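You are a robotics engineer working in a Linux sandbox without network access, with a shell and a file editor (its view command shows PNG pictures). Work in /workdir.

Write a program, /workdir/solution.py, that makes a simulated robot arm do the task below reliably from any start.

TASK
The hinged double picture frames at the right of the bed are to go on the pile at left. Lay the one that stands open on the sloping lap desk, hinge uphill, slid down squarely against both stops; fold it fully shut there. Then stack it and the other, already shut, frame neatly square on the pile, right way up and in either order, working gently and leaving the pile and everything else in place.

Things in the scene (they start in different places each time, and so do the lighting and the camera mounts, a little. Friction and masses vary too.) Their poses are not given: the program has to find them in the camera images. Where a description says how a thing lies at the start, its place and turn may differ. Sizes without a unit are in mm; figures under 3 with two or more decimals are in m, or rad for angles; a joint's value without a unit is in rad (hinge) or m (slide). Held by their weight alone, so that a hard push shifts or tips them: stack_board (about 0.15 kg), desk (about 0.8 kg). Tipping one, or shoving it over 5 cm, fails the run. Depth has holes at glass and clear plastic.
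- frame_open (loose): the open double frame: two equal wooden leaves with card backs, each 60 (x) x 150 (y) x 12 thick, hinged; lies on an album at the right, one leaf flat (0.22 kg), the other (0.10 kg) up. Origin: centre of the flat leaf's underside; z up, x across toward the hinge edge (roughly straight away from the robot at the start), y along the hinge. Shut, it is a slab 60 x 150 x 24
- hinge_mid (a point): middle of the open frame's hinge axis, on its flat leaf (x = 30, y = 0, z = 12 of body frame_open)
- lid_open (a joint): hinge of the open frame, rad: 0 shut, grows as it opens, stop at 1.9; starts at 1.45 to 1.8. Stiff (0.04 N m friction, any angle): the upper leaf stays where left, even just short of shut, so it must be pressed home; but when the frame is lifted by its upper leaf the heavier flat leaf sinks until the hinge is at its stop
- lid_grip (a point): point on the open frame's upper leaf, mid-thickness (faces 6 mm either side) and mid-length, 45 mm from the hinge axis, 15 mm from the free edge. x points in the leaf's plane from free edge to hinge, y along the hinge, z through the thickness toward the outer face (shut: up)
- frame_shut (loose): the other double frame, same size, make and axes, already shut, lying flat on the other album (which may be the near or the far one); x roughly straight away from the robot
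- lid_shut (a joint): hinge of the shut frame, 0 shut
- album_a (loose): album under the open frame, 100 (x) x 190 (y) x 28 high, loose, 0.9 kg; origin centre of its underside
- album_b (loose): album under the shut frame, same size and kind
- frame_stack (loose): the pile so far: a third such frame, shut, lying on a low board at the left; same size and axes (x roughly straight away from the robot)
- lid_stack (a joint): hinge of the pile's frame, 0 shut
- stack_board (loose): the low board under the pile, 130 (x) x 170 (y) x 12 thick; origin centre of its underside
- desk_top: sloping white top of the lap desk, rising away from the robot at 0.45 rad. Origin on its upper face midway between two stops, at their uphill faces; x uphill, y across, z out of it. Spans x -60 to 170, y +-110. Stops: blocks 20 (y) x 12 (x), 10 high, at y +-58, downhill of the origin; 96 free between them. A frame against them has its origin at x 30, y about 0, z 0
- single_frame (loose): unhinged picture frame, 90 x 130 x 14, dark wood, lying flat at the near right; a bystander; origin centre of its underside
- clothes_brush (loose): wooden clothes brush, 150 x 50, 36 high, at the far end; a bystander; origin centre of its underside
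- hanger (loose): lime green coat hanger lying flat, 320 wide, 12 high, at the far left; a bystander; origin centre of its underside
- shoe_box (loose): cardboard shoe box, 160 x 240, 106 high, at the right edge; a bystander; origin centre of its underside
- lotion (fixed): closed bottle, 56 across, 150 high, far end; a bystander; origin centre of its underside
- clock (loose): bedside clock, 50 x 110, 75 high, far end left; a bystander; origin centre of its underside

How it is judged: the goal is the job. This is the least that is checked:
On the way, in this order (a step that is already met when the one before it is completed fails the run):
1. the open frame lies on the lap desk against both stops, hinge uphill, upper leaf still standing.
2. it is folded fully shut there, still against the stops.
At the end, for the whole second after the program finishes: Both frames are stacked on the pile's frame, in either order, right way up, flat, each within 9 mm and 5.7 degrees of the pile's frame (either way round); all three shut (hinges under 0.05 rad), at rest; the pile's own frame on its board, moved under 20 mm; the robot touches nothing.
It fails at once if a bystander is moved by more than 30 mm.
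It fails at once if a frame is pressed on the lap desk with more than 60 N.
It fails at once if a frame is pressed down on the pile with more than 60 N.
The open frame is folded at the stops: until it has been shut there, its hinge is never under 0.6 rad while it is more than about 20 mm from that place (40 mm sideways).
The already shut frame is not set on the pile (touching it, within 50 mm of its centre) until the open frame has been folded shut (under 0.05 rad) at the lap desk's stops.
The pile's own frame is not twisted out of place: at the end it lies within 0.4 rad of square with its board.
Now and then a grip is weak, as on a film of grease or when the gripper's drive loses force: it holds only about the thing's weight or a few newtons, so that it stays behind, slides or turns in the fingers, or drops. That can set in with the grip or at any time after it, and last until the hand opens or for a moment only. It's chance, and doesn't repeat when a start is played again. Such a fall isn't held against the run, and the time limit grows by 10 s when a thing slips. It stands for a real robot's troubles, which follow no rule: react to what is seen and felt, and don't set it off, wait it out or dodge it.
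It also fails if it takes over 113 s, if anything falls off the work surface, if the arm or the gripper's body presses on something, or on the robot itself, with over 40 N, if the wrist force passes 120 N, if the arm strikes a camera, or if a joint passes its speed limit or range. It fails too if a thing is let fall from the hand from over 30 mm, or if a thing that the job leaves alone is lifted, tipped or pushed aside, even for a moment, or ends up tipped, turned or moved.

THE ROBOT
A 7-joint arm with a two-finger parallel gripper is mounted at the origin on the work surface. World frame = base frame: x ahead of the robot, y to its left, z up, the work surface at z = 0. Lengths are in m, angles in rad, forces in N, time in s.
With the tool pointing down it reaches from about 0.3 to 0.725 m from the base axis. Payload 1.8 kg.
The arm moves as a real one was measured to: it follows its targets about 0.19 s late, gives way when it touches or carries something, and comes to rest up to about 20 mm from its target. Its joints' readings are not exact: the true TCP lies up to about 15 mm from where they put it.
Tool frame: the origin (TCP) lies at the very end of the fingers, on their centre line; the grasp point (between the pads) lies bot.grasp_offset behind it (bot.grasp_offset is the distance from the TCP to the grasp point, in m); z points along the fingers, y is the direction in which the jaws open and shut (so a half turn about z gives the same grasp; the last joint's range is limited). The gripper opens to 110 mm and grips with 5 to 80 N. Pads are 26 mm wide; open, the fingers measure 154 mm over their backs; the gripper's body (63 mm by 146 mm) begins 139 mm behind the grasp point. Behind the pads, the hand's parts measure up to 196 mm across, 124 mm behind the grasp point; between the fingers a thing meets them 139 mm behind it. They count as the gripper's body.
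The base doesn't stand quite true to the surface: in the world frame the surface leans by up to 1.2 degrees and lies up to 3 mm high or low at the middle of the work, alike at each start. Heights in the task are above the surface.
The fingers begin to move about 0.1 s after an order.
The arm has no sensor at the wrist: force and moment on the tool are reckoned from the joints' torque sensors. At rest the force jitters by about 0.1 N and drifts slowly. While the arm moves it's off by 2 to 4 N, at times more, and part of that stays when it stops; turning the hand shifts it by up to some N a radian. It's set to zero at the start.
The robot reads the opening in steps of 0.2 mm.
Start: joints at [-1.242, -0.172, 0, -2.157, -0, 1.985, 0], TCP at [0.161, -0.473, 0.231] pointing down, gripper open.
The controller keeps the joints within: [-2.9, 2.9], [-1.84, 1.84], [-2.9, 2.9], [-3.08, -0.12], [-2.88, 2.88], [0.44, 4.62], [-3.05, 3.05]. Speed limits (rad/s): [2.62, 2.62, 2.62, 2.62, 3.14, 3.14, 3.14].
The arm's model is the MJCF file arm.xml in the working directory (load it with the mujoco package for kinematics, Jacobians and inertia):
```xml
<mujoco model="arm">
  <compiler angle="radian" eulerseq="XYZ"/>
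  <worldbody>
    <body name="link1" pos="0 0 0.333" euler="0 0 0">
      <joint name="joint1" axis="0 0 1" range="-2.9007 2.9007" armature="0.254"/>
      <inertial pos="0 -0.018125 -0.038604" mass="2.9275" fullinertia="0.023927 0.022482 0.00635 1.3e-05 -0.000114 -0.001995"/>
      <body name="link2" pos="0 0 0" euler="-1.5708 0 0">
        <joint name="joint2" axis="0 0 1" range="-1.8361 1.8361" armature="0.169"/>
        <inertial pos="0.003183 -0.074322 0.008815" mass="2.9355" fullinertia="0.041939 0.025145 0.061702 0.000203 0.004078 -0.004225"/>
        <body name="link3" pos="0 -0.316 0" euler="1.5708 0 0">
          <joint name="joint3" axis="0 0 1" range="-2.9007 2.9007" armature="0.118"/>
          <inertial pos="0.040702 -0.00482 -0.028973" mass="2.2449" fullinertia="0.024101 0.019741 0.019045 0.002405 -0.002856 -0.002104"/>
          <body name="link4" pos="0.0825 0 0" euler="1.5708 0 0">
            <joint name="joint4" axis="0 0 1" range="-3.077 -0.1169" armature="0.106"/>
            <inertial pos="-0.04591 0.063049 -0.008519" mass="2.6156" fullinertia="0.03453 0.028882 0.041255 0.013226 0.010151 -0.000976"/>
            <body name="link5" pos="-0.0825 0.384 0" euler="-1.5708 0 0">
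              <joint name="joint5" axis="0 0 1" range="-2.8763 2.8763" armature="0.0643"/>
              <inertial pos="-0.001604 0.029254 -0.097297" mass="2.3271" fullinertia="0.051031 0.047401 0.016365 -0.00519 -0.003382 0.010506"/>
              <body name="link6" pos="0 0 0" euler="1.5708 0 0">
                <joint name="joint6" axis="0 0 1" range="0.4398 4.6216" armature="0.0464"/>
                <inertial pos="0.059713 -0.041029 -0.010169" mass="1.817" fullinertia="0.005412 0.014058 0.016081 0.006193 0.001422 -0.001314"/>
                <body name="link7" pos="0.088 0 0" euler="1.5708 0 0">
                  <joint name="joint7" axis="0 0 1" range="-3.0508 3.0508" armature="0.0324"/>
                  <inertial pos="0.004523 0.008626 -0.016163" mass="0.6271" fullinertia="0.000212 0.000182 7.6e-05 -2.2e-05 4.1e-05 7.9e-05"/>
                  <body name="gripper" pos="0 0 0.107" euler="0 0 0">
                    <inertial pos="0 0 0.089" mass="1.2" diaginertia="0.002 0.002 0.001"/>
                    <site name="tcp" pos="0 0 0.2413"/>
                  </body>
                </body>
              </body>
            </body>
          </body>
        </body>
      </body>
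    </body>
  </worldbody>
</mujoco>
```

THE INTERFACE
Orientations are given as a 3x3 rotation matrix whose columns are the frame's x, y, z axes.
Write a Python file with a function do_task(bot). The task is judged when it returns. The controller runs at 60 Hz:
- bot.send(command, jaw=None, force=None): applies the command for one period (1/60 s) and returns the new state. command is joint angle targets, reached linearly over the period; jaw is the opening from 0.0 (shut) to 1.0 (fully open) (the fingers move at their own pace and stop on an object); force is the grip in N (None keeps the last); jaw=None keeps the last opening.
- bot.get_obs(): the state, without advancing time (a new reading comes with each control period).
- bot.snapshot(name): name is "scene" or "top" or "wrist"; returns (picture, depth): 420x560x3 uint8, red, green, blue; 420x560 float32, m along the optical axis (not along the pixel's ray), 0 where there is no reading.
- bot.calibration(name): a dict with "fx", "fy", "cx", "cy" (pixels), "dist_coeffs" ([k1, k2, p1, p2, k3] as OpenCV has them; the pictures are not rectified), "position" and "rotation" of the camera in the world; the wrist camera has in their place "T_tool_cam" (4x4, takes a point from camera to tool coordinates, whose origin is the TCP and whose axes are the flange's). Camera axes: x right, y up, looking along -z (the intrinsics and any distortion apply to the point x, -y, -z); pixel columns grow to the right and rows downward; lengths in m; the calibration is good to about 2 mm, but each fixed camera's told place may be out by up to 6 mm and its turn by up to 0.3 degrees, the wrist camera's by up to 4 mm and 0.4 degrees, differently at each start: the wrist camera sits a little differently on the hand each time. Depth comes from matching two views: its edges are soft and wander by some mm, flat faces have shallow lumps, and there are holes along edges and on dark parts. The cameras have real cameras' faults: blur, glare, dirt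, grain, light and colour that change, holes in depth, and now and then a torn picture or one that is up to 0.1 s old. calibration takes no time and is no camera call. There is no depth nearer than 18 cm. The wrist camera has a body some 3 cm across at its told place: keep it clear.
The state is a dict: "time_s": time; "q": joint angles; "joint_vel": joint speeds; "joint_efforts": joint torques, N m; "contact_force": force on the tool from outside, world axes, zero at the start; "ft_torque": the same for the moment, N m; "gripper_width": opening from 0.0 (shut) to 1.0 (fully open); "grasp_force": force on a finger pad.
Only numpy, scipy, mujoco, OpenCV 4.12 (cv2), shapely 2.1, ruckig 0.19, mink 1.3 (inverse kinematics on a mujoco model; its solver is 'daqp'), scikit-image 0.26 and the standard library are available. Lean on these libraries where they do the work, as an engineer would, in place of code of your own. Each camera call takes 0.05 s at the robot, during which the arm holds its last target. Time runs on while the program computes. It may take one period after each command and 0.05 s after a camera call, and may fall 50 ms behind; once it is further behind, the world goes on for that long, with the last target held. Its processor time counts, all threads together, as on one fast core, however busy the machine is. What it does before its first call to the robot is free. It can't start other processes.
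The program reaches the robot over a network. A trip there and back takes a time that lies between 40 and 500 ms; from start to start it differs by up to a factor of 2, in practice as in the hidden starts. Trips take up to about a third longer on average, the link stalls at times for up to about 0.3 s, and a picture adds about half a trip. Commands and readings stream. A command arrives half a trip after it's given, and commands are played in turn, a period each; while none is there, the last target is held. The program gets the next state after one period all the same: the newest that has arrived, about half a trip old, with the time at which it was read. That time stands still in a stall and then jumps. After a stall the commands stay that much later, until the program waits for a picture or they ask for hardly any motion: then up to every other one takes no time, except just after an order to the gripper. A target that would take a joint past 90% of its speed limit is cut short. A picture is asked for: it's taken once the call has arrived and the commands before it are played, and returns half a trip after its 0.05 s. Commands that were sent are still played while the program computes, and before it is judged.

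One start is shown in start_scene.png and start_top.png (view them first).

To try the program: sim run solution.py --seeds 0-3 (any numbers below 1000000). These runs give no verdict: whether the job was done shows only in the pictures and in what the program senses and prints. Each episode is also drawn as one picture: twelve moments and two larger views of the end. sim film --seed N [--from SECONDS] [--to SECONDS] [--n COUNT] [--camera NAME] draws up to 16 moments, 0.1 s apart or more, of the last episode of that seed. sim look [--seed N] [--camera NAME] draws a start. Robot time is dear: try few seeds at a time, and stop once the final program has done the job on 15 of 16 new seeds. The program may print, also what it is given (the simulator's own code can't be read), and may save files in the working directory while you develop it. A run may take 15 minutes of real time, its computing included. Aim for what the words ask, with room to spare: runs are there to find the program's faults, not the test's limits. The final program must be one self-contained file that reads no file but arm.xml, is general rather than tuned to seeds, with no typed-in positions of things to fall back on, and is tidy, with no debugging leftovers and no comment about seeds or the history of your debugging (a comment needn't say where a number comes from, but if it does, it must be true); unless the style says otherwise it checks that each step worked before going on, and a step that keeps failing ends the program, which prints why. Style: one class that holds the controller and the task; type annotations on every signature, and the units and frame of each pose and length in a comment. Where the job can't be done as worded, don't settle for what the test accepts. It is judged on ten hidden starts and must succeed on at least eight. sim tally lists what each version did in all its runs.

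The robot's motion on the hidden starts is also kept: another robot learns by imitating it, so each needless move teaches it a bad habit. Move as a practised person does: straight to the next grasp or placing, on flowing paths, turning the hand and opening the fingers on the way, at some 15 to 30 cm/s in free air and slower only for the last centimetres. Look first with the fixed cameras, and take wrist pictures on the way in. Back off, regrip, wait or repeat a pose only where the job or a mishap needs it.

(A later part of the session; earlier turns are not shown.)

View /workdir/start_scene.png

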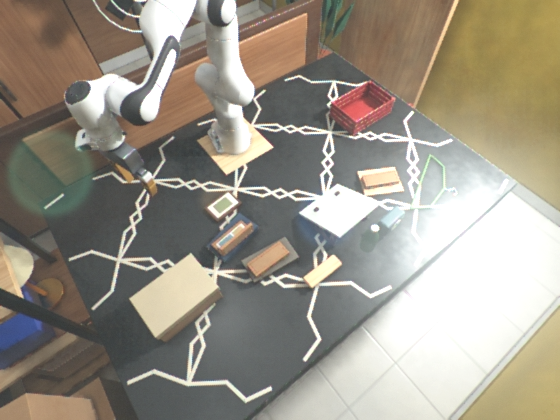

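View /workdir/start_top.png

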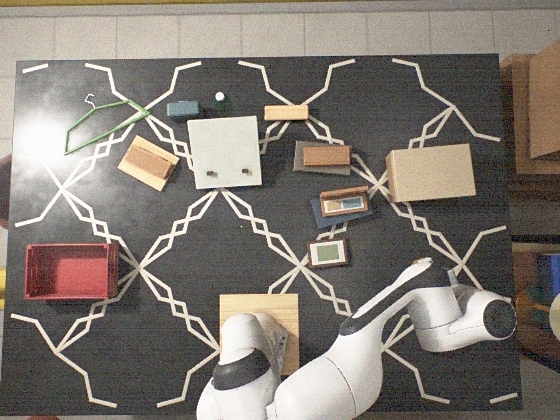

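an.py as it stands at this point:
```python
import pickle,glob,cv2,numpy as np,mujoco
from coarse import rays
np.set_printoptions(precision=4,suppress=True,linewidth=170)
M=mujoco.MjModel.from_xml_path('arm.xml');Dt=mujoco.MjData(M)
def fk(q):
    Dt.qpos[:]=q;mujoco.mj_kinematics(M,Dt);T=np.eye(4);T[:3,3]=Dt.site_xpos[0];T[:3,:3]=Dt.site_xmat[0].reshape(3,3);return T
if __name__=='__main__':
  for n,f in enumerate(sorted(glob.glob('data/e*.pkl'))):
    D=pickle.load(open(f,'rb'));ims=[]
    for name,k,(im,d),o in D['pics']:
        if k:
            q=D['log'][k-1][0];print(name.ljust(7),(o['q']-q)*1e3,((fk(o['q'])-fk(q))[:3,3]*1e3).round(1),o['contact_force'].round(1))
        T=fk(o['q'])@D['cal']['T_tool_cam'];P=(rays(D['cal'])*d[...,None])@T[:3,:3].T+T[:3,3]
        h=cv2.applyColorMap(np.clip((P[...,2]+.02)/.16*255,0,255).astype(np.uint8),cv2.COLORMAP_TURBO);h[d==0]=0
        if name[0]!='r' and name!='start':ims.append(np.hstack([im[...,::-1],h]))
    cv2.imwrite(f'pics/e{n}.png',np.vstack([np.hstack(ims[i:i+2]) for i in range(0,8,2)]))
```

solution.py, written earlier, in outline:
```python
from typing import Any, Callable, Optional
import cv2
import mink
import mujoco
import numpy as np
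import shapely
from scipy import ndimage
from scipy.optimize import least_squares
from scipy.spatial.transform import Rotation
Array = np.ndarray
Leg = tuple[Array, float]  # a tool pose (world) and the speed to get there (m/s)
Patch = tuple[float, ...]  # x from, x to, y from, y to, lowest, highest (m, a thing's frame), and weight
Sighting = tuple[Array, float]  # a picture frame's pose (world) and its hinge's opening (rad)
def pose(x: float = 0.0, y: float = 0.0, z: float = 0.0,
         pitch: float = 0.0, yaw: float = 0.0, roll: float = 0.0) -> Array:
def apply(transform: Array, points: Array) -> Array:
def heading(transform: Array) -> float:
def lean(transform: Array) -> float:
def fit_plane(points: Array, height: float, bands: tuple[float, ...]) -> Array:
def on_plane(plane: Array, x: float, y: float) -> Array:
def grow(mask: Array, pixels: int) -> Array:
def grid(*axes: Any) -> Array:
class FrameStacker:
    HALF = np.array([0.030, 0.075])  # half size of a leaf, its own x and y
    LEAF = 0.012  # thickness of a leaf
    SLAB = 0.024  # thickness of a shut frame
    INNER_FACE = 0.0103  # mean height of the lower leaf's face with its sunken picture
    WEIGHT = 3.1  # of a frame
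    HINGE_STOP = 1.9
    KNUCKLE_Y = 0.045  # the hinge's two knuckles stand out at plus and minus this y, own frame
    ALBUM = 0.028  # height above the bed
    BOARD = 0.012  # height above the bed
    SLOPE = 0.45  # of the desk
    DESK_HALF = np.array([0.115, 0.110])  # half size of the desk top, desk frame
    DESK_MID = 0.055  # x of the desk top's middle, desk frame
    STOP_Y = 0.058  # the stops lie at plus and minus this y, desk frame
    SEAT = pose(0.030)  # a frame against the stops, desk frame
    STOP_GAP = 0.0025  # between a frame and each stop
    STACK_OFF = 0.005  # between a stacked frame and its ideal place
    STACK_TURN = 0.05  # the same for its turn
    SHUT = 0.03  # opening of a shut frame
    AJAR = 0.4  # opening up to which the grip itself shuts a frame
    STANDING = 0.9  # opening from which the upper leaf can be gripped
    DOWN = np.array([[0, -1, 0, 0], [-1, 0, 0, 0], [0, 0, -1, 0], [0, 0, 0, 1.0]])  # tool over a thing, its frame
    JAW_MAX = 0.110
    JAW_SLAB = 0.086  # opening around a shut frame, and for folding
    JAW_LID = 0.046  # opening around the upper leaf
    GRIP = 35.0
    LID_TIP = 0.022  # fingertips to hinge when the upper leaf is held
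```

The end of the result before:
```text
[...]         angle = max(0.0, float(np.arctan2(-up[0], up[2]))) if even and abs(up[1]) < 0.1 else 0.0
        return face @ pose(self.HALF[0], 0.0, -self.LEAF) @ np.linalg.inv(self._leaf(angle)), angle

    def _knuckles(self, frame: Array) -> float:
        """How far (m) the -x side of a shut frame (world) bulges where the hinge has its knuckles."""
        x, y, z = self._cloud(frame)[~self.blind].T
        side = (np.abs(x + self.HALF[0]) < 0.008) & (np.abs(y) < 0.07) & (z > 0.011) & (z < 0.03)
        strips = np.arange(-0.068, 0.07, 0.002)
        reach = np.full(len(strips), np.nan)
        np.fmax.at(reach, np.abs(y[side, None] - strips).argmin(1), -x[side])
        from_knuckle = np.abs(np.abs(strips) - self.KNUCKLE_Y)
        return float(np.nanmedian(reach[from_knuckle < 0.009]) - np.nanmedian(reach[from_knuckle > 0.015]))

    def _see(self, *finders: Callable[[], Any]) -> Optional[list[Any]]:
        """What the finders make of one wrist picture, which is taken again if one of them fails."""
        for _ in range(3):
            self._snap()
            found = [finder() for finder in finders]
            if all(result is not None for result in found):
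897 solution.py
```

```bash
cd /workdir; sim run solution.py --seeds 100-103
```

```text
seed 100: ran (34.91 s, 0.7 s of it while the program computed)
  peaks (forces smoothed over 0.04 s; joint_speed as a share of its limit): {'wrist_N': 9.43, 'joint_speed': 0.34}
  printed:
    At the stops: gap 0.7 mm, open by 1.89 rad.
    Folded: gap 1.0 mm, open by 0.001 rad.
    Stacked: 1.5 mm off, turned -0.005 rad, tilted 0.001 rad.
    Stacked: 0.9 mm off, turned -0.002 rad, tilted 0.002 rad.
    Done: the open frame was folded at the stops, and both are on the pile.
seed 101: ran (34.5 s, 1.04 s of it while the program computed)
  peaks (forces smoothed over 0.04 s; joint_speed as a share of its limit): {'wrist_N': 8.84, 'joint_speed': 0.34}
  printed:
    At the stops: gap -0.4 mm, open by 1.90 rad.
    Folded: gap 1.0 mm, open by 0.001 rad.
    Stacked: 1.5 mm off, turned -0.005 rad, tilted 0.001 rad.
    Stacked: 1.8 mm off, turned -0.006 rad, tilted 0.002 rad.
    Done: the open frame was folded at the stops, and both are on the pile.
seed 102: ran (33.55 s, 0.77 s of it while the program computed)
  peaks (forces smoothed over 0.04 s; joint_speed as a share of its limit): {'wrist_N': 12.52, 'joint_speed': 0.31}
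  printed:
    At the stops: gap -0.5 mm, open by 1.89 rad.
    Folded: gap 0.5 mm, open by 0.002 rad.
    Stacked: 1.7 mm off, turned -0.004 rad, tilted 0.002 rad.
    Stacked: 2.0 mm off, turned -0.002 rad, tilted 0.002 rad.
    Done: the open frame was folded at the stops, and both are on the pile.
seed 103: ran (35.27 s, 0.64 s of it while the program computed)
  peaks (forces smoothed over 0.04 s; joint_speed as a share of its limit): {'wrist_N': 10.05, 'joint_speed': 0.37}
  printed:
    At the stops: gap 0.0 mm, open by 1.90 rad.
    Folded: gap 0.8 mm, open by 0.000 rad.
    Stacked: 1.8 mm off, turned -0.007 rad, tilted 0.002 rad.
    Stacked: 2.0 mm off, turned 0.001 rad, tilted 0.007 rad.
    Done: the open frame was folded at the stops, and both are on the pile.
seed 100 drawn, picture: /workdir/pics/film_27_100.png
seed 101 drawn, picture: /workdir/pics/film_27_101.png
seed 102 drawn, picture: /workdir/pics/film_27_102.png
seed 103 drawn, picture: /workdir/pics/film_27_103.png
4 run
```

View /workdir/pics/film_27_102.png

```bash
cd /workdir; sim film --seed 102 --from 6.5 --to 15 --n 16 --camera wrist; sim run solution.py --seeds 104-109
```

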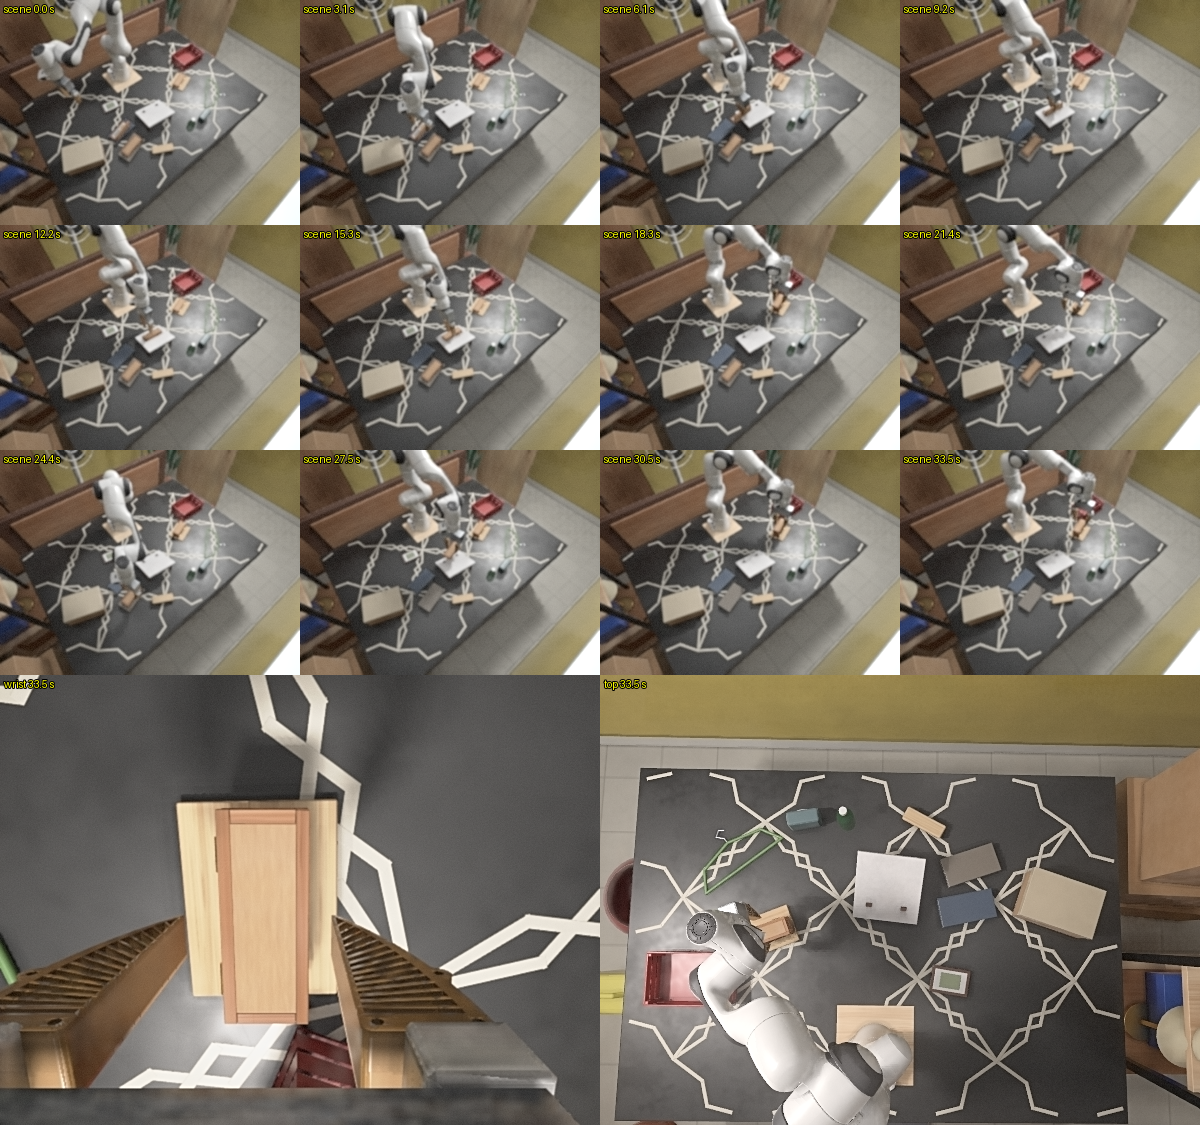

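```text
picture: /workdir/pics/part_1_102.png
seed 104: ran (33.0 s, 0.57 s of it while the program computed)
  peaks (forces smoothed over 0.04 s; joint_speed as a share of its limit): {'wrist_N': 8.13, 'joint_speed': 0.27}
  printed:
    At the stops: gap -0.3 mm, open by 1.88 rad.
    Folded: gap 0.6 mm, open by 0.002 rad.
    Stacked: 0.9 mm off, turned -0.005 rad, tilted 0.002 rad.
    Stacked: 0.6 mm off, turned -0.004 rad, tilted 0.001 rad.
    Done: the open frame was folded at the stops, and both are on the pile.
seed 105: ran (34.29 s, 0.42 s of it while the program computed)
  peaks (forces smoothed over 0.04 s; joint_speed as a share of its limit): {'wrist_N': 8.2, 'joint_speed': 0.31}
  printed:
    At the stops: gap 0.2 mm, open by 1.89 rad.
    Folded: gap 0.9 mm, open by 0.000 rad.
    Stacked: 1.2 mm off, turned 0.003 rad, tilted 0.001 rad.
    Stacked: 1.1 mm off, turned -0.003 rad, tilted 0.003 rad.
    Done: the open frame was folded at the stops, and both are on the pile.
seed 106: ran (33.83 s, 0.54 s of it while the program computed)
  peaks (forces smoothed over 0.04 s; joint_speed as a share of its limit): {'wrist_N': 10.05, 'joint_speed': 0.33}
  printed:
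    At the stops: gap 0.4 mm, open by 1.87 rad.
    Folded: gap 0.4 mm, open by 0.003 rad.
    Stacked: 1.9 mm off, turned -0.000 rad, tilted 0.002 rad.
    Stacked: 0.7 mm off, turned -0.003 rad, tilted 0.002 rad.
    Done: the open frame was folded at the stops, and both are on the pile.
seed 107: ran (33.57 s, 0.47 s of it while the program computed)
  peaks (forces smoothed over 0.04 s; joint_speed as a share of its limit): {'wrist_N': 11.19, 'joint_speed': 0.3}
  printed:
    At the stops: gap -0.4 mm, open by 1.89 rad.
    Folded: gap 0.8 mm, open by 0.002 rad.
    Stacked: 1.4 mm off, turned -0.002 rad, tilted 0.002 rad.
    Stacked: 0.8 mm off, turned -0.007 rad, tilted 0.005 rad.
    Done: the open frame was folded at the stops, and both are on the pile.
seed 108: ran (33.16 s, 0.38 s of it while the program computed)
  peaks (forces smoothed over 0.04 s; joint_speed as a share of its limit): {'wrist_N': 9.53, 'joint_speed': 0.35}
  printed:
    At the stops: gap 0.4 mm, open by 1.89 rad.
    Folded: gap 1.0 mm, open by 0.002 rad.
    Stacked: 1.2 mm off, turned -0.004 rad, tilted 0.002 rad.
    Stacked: 0.9 mm off, turned -0.001 rad, tilted 0.001 rad.
    Done: the open frame was folded at the stops, and both are on the pile.
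seed 109: ran (33.57 s, 0.53 s of it while the program computed)
  peaks (forces smoothed over 0.04 s; joint_speed as a share of its limit): {'wrist_N': 10.71, 'joint_speed': 0.43}
  printed:
    At the stops: gap 0.6 mm, open by 1.89 rad.
    Folded: gap 1.3 mm, open by 0.000 rad.
    Stacked: 3.1 mm off, turned -0.007 rad, tilted 0.004 rad.
    Stacked: 2.9 mm off, turned -0.009 rad, tilted 0.002 rad.
    Done: the open frame was folded at the stops, and both are on the pile.
seed 104 drawn, picture: /workdir/pics/film_33_104.png
seed 105 drawn, picture: /workdir/pics/film_33_105.png
seed 106 drawn, picture: /workdir/pics/film_33_106.png
seed 107 drawn, picture: /workdir/pics/film_33_107.png
seed 108 drawn, picture: /workdir/pics/film_33_108.png
seed 109 drawn, picture: /workdir/pics/film_33_109.png
6 run
```

View /workdir/pics/part_1_102.png

```bash
cd /workdir; sim run solution.py --seeds 110-115; sim tally; python - <<'E'
import cv2,glob,numpy as np
fs=[sorted(glob.glob(f'pics/film_*_{s}.png'))[-1] for s in range(100,116)]
ims=[]
for s,f in zip(range(100,116),fs):
    im=cv2.imread(f)[675:];a=np.hstack([im[80:380,140:400],im[30:330,660:1120][:,:260]]);cv2.putText(a,str(s),(3,18),0,.6,(0,255,255),2);ims.append(a)
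cv2.imwrite('pics/ends.png',np.vstack([np.hstack(ims[i:i+4]) for i in range(0,16,4)]))
E
```

View /workdir/pics/ends.png

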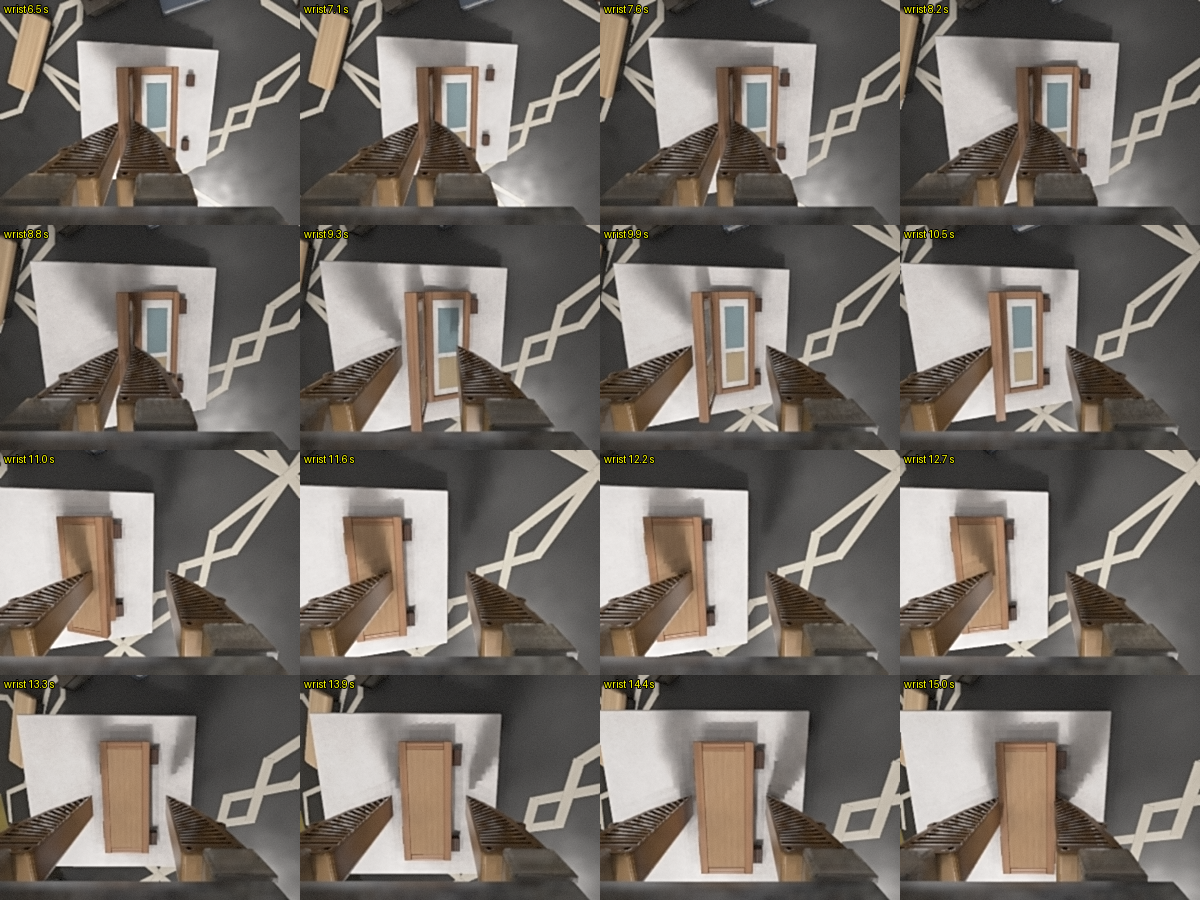

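```text
seed 110: ran (35.43 s, 0.57 s of it while the program computed)
  peaks (forces smoothed over 0.04 s; joint_speed as a share of its limit): {'wrist_N': 6.75, 'joint_speed': 0.36}
  printed:
    At the stops: gap 0.2 mm, open by 1.89 rad.
    Folded: gap 0.7 mm, open by 0.001 rad.
    Stacked: 2.4 mm off, turned 0.001 rad, tilted 0.003 rad.
    Stacked: 1.5 mm off, turned -0.004 rad, tilted 0.006 rad.
    Done: the open frame was folded at the stops, and both are on the pile.
seed 111: ran (32.24 s, 0.5 s of it while the program computed)
  peaks (forces smoothed over 0.04 s; joint_speed as a share of its limit): {'wrist_N': 9.17, 'joint_speed': 0.3}
  printed:
    At the stops: gap 0.6 mm, open by 1.89 rad.
    Folded: gap 1.0 mm, open by 0.000 rad.
    Stacked: 1.3 mm off, turned 0.002 rad, tilted 0.001 rad.
    Stacked: 0.7 mm off, turned -0.011 rad, tilted 0.001 rad.
    Done: the open frame was folded at the stops, and both are on the pile.
seed 112: ran (34.66 s, 0.69 s of it while the program computed)
  peaks (forces smoothed over 0.04 s; joint_speed as a share of its limit): {'wrist_N': 7.94, 'joint_speed': 0.27}
  printed:
    At the stops: gap -0.4 mm, open by 1.90 rad.
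    Folded: gap 0.8 mm, open by 0.002 rad.
    Stacked: 0.6 mm off, turned 0.001 rad, tilted 0.003 rad.
    Stacked: 1.5 mm off, turned -0.005 rad, tilted 0.002 rad.
    Done: the open frame was folded at the stops, and both are on the pile.
seed 113: ran (32.57 s, 0.62 s of it while the program computed)
  peaks (forces smoothed over 0.04 s; joint_speed as a share of its limit): {'wrist_N': 7.9, 'joint_speed': 0.34}
  printed:
    At the stops: gap 0.1 mm, open by 1.88 rad.
    Folded: gap 1.4 mm, open by 0.003 rad.
    Stacked: 2.4 mm off, turned -0.002 rad, tilted 0.000 rad.
    Stacked: 1.3 mm off, turned -0.003 rad, tilted 0.002 rad.
    Done: the open frame was folded at the stops, and both are on the pile.
seed 114: ran (33.61 s, 0.19 s of it while the program computed)
  peaks (forces smoothed over 0.04 s; joint_speed as a share of its limit): {'wrist_N': 8.7, 'joint_speed': 0.42}
  printed:
    At the stops: gap 0.3 mm, open by 1.88 rad.
    Folded: gap 1.2 mm, open by 0.001 rad.
    Stacked: 1.3 mm off, turned 0.003 rad, tilted 0.001 rad.
    Stacked: 0.3 mm off, turned -0.001 rad, tilted 0.005 rad.
    Done: the open frame was folded at the stops, and both are on the pile.
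seed 115: ran (33.63 s, 0.46 s of it while the program computed)
  peaks (forces smoothed over 0.04 s; joint_speed as a share of its limit): {'wrist_N': 10.35, 'joint_speed': 0.36}
  printed:
    At the stops: gap 0.2 mm, open by 1.88 rad.
    Folded: gap 0.5 mm, open by 0.004 rad.
    Stacked: 2.0 mm off, turned -0.005 rad, tilted 0.002 rad.
    Stacked: 1.6 mm off, turned -0.001 rad, tilted 0.006 rad.
    Done: the open frame was folded at the stops, and both are on the pile.
seed 110 drawn, picture: /workdir/pics/film_39_110.png
seed 111 drawn, picture: /workdir/pics/film_39_111.png
seed 112 drawn, picture: /workdir/pics/film_39_112.png
seed 113 drawn, picture: /workdir/pics/film_39_113.png
seed 114 drawn, picture: /workdir/pics/film_39_114.png
seed 115 drawn, picture: /workdir/pics/film_39_115.png
6 run
version 1, cap.py: 6 runs, on seeds 0-5; peak wrist force 0 N, highest fall 0 mm, largest shift of a thing to be left alone 0 mm
version 2, exp.py: 2 runs, on seeds 0-1; peak wrist force 1 N, highest fall 0 mm, largest shift of a thing to be left alone 0 mm
version 3, dev.py: 5 runs, on seeds 0-4; peak wrist force 13 N, highest fall 0 mm, largest shift of a thing to be left alone 0 mm
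version 4, dev.py: 3 runs, on seeds 1,5-6; peak wrist force 11 N, highest fall 0 mm, largest shift of a thing to be left alone 0 mm
version 5, dev.py: 3 runs, on seeds 1,5-6; peak wrist force 11 N, highest fall 0 mm, largest shift of a thing to be left alone 0 mm
version 6, dev.py: 1 runs, on seeds 7; peak wrist force 10 N, highest fall 52 mm, largest shift of a thing to be left alone 1 mm
version 7, dev.py: 1 runs, on seeds 8; peak wrist force 8 N, highest fall 38 mm, largest shift of a thing to be left alone 0 mm
version 8, dev.py: 1 runs, on seeds 9; peak wrist force 8 N, highest fall 33 mm, largest shift of a thing to be left alone 0 mm
version 9, dev.py: 1 runs, on seeds 8; peak wrist force 8 N, highest fall 34 mm, largest shift of a thing to be left alone 0 mm
version 10, solution.py as it stands: 16 runs, on seeds 100-115; peak wrist force 12 N, highest fall 0 mm, largest shift of a thing to be left alone 0 mm
```

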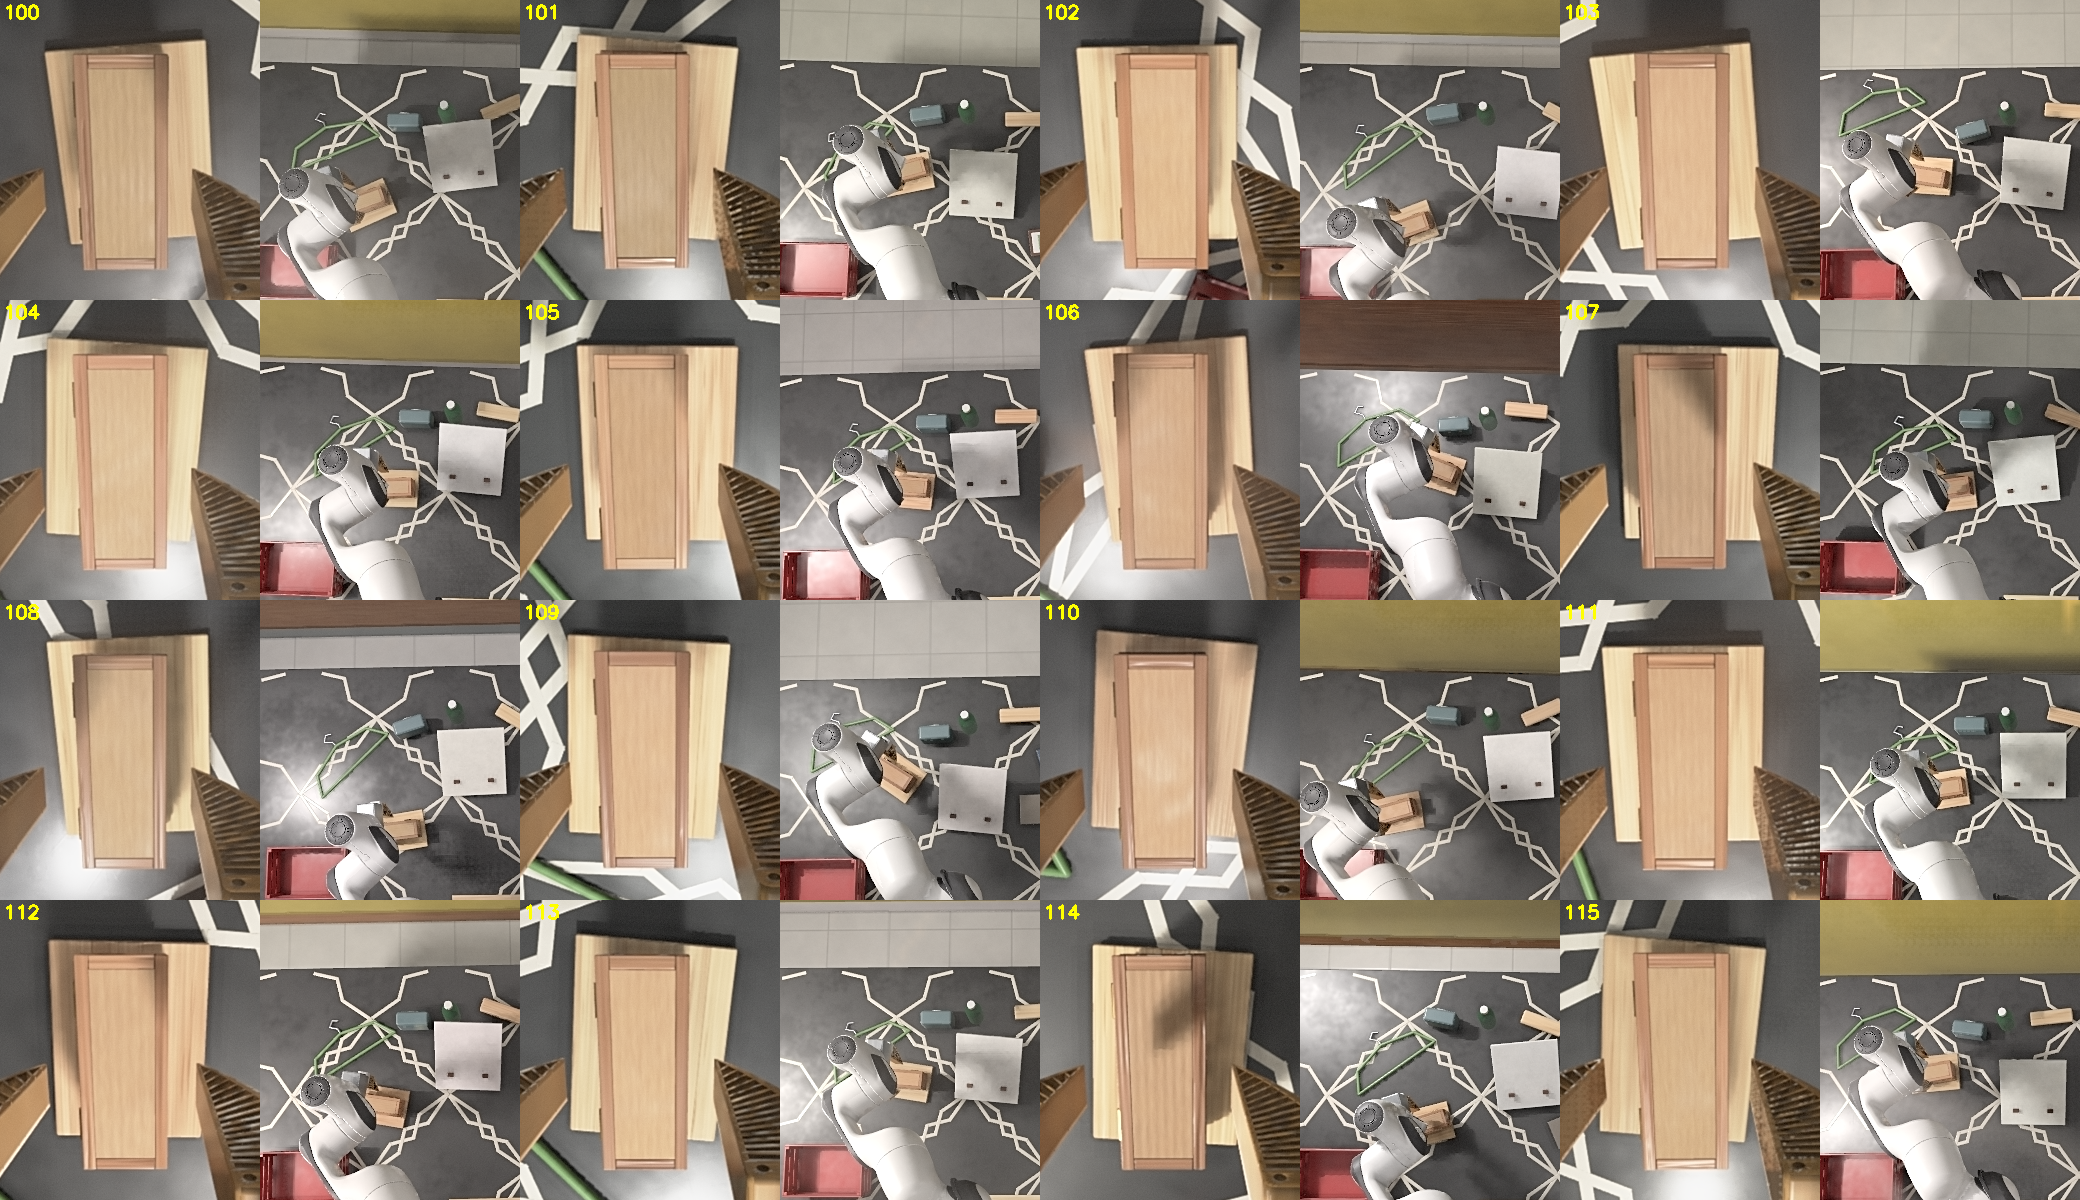

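```bash
cd /workdir; cat > replay.py <<'E'
from an import *
import solution as S
class Rp:
    """Recorded pictures in order; fingers follow the orders, and lose the load on the listed grips."""
    def __init__(s,D,order,lose): s.D=D;s.order=iter(order);s.o=dict(D['pics'][0][3]);s.lose=lose;s.n=-1;s.t=0;s.w=0;s.j=1.
    def calibration(s,n): return s.D['cal' if n=='wrist' else 'top']
    def get_obs(s): return s.o
    def snapshot(s,n):
        p=s.D['pics'][next(s.order)];s.o=dict(p[3]);return p[2]
    def send(s,q,j=None,f=None):
        s.j=s.j if j is None else j
        if s.F.held_width: s.t+=1
        w=0 if s.t>s.lose.get(s.n,1e9) else s.w
        s.o=dict(s.o,q=s.F.plan.q.copy(),contact_force=np.zeros(3),gripper_width=max(s.j,w/.11),grasp_force=35.*(s.j<w/.11));return s.o
for f,order,lose in (('r23746872',range(12),{0:5,3:65}),('r23941854',range(12),{1:35,3:75}),('r24239855',[0,1,2,3,4,5,6,6,7,8,9,10,11,12],{1:60})):
    b=Rp(pickle.load(open(f'data/{f}.pkl','rb')),order,lose);F=b.F=S.FrameStacker(b);g=F._grip
    def grip(w): b.n+=1;b.t=0;b.w=w;return g(w)
    F._grip=grip;print('--',f);F.run()
E
python replay.py; mkdir -p dev && mv an.py bed.py cal*.py cap.py coarse.py dev.py ed.py exp.py fing.py fit.py harness.py hook.py idn*.py j.py keep.py kin*.py kn.py off.py plot.py replay.py rest.py tr.py v*.py zoom.py *.sh runs.pkl data dev/; rm -rf __pycache__; ls; sim tally | tail -1
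```

```text
-- r23746872
The open frame is not at the stops; looking for it.
At the stops: gap 0.7 mm, open by 1.88 rad.
Folded: gap 0.8 mm, open by 0.002 rad.
Stacked: 1.6 mm off, turned -0.003 rad, tilted 0.002 rad.
The frame is not square on the pile; looking for it.
arm.xml
dev
pics
solution.py
start_scene.png
start_top.png
version 10, solution.py as it stands: 16 runs, on seeds 100-115; peak wrist force 12 N, highest fall 0 mm, largest shift of a thing to be left alone 0 mm
Traceback (most recent call last):
  File "/workdir/replay.py", line 18, in <module>
    F._grip=grip;print('--',f);F.run()
                               ~~~~~^^
  File "/workdir/solution.py", line 888, in run
    self._stack(*self._approach(shut, True))
    ~~~~~~~~~~~^^^^^^^^^^^^^^^^^^^^^^^^^^^^^
  File "/workdir/solution.py", line 877, in _stack
    side = self._hinge_side(frame)  # both faces look alike, but a roll swaps the hinge's side
  File "/workdir/solution.py", line 798, in _hinge_side
    found = self._see(lambda: self._fit_shut(frame))
  File "/workdir/solution.py", line 598, in _see
    self._snap()
    ~~~~~~~~~~^^
  File "/workdir/solution.py", line 436, in _snap
    depth = self.bot.snapshot("wrist")[1]
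            ~~~~~~~~~~~~~~~~~^^^^^^^^^
  File "/workdir/replay.py", line 9, in snapshot
    p=s.D['pics'][next(s.order)];s.o=dict(p[3]);return p[2]
                  ~~~~^^^^^^^^^
StopIteration
```

```bash
cd /workdir; sed -i "s/('r23746872',range(12)/('r23746872',[*range(10),9,9,10,11]/; s/('r23941854',range(12)/('r23941854',[0,1,2,3,4,5,5,5,6,7,8,9,9,9,10,11]/; s#data/{f}#dev/data/{f}#" dev/replay.py; PYTHONDONTWRITEBYTECODE=1 PYTHONPATH=. python dev/replay.py
```

```text
Traceback (most recent call last):
  File "/workdir/dev/replay.py", line 1, in <module>
    from an import *
  File "/workdir/dev/an.py", line 1, in <module>
    import pickle,glob,cv2,numpy as np,mujoco
ModuleNotFoundError: No module named 'cv2'
```

```bash
cd /workdir; PYTHONDONTWRITEBYTECODE=1 PYTHONPATH=.:$PYTHONPATH python dev/replay.py
```

```text
-- r23746872
The open frame is not at the stops; looking for it.
At the stops: gap 0.7 mm, open by 1.88 rad.
Folded: gap 0.8 mm, open by 0.002 rad.
Stacked: 1.6 mm off, turned -0.003 rad, tilted 0.002 rad.
The frame is not square on the pile; looking for it.
Stacked: 0.7 mm off, turned -0.006 rad, tilted 0.002 rad.
Done: the open frame was folded at the stops, and both are on the pile.
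-- r23941854
At the stops: gap 0.5 mm, open by 1.88 rad.
Folded: gap 0.5 mm, open by 0.000 rad.
The frame is not square on the pile; looking for it.
Stacked: 1.2 mm off, turned 0.002 rad, tilted 0.002 rad.
The frame is not square on the pile; looking for it.
Stacked: 1.0 mm off, turned 0.000 rad, tilted 0.004 rad.
Done: the open frame was folded at the stops, and both are on the pile.
-- r24239855
At the stops: gap 0.6 mm, open by 1.89 rad.
Folded: gap 1.2 mm, open by 0.002 rad.
The frame is not square on the pile; looking for it.
The frame has rolled upside down; turning it over.
Stacked: 1.9 mm off, turned -0.001 rad, tilted 0.003 rad.
Stacked: 1.8 mm off, turned -0.003 rad, tilted 0.001 rad.
Done: the open frame was folded at the stops, and both are on the pile.
```

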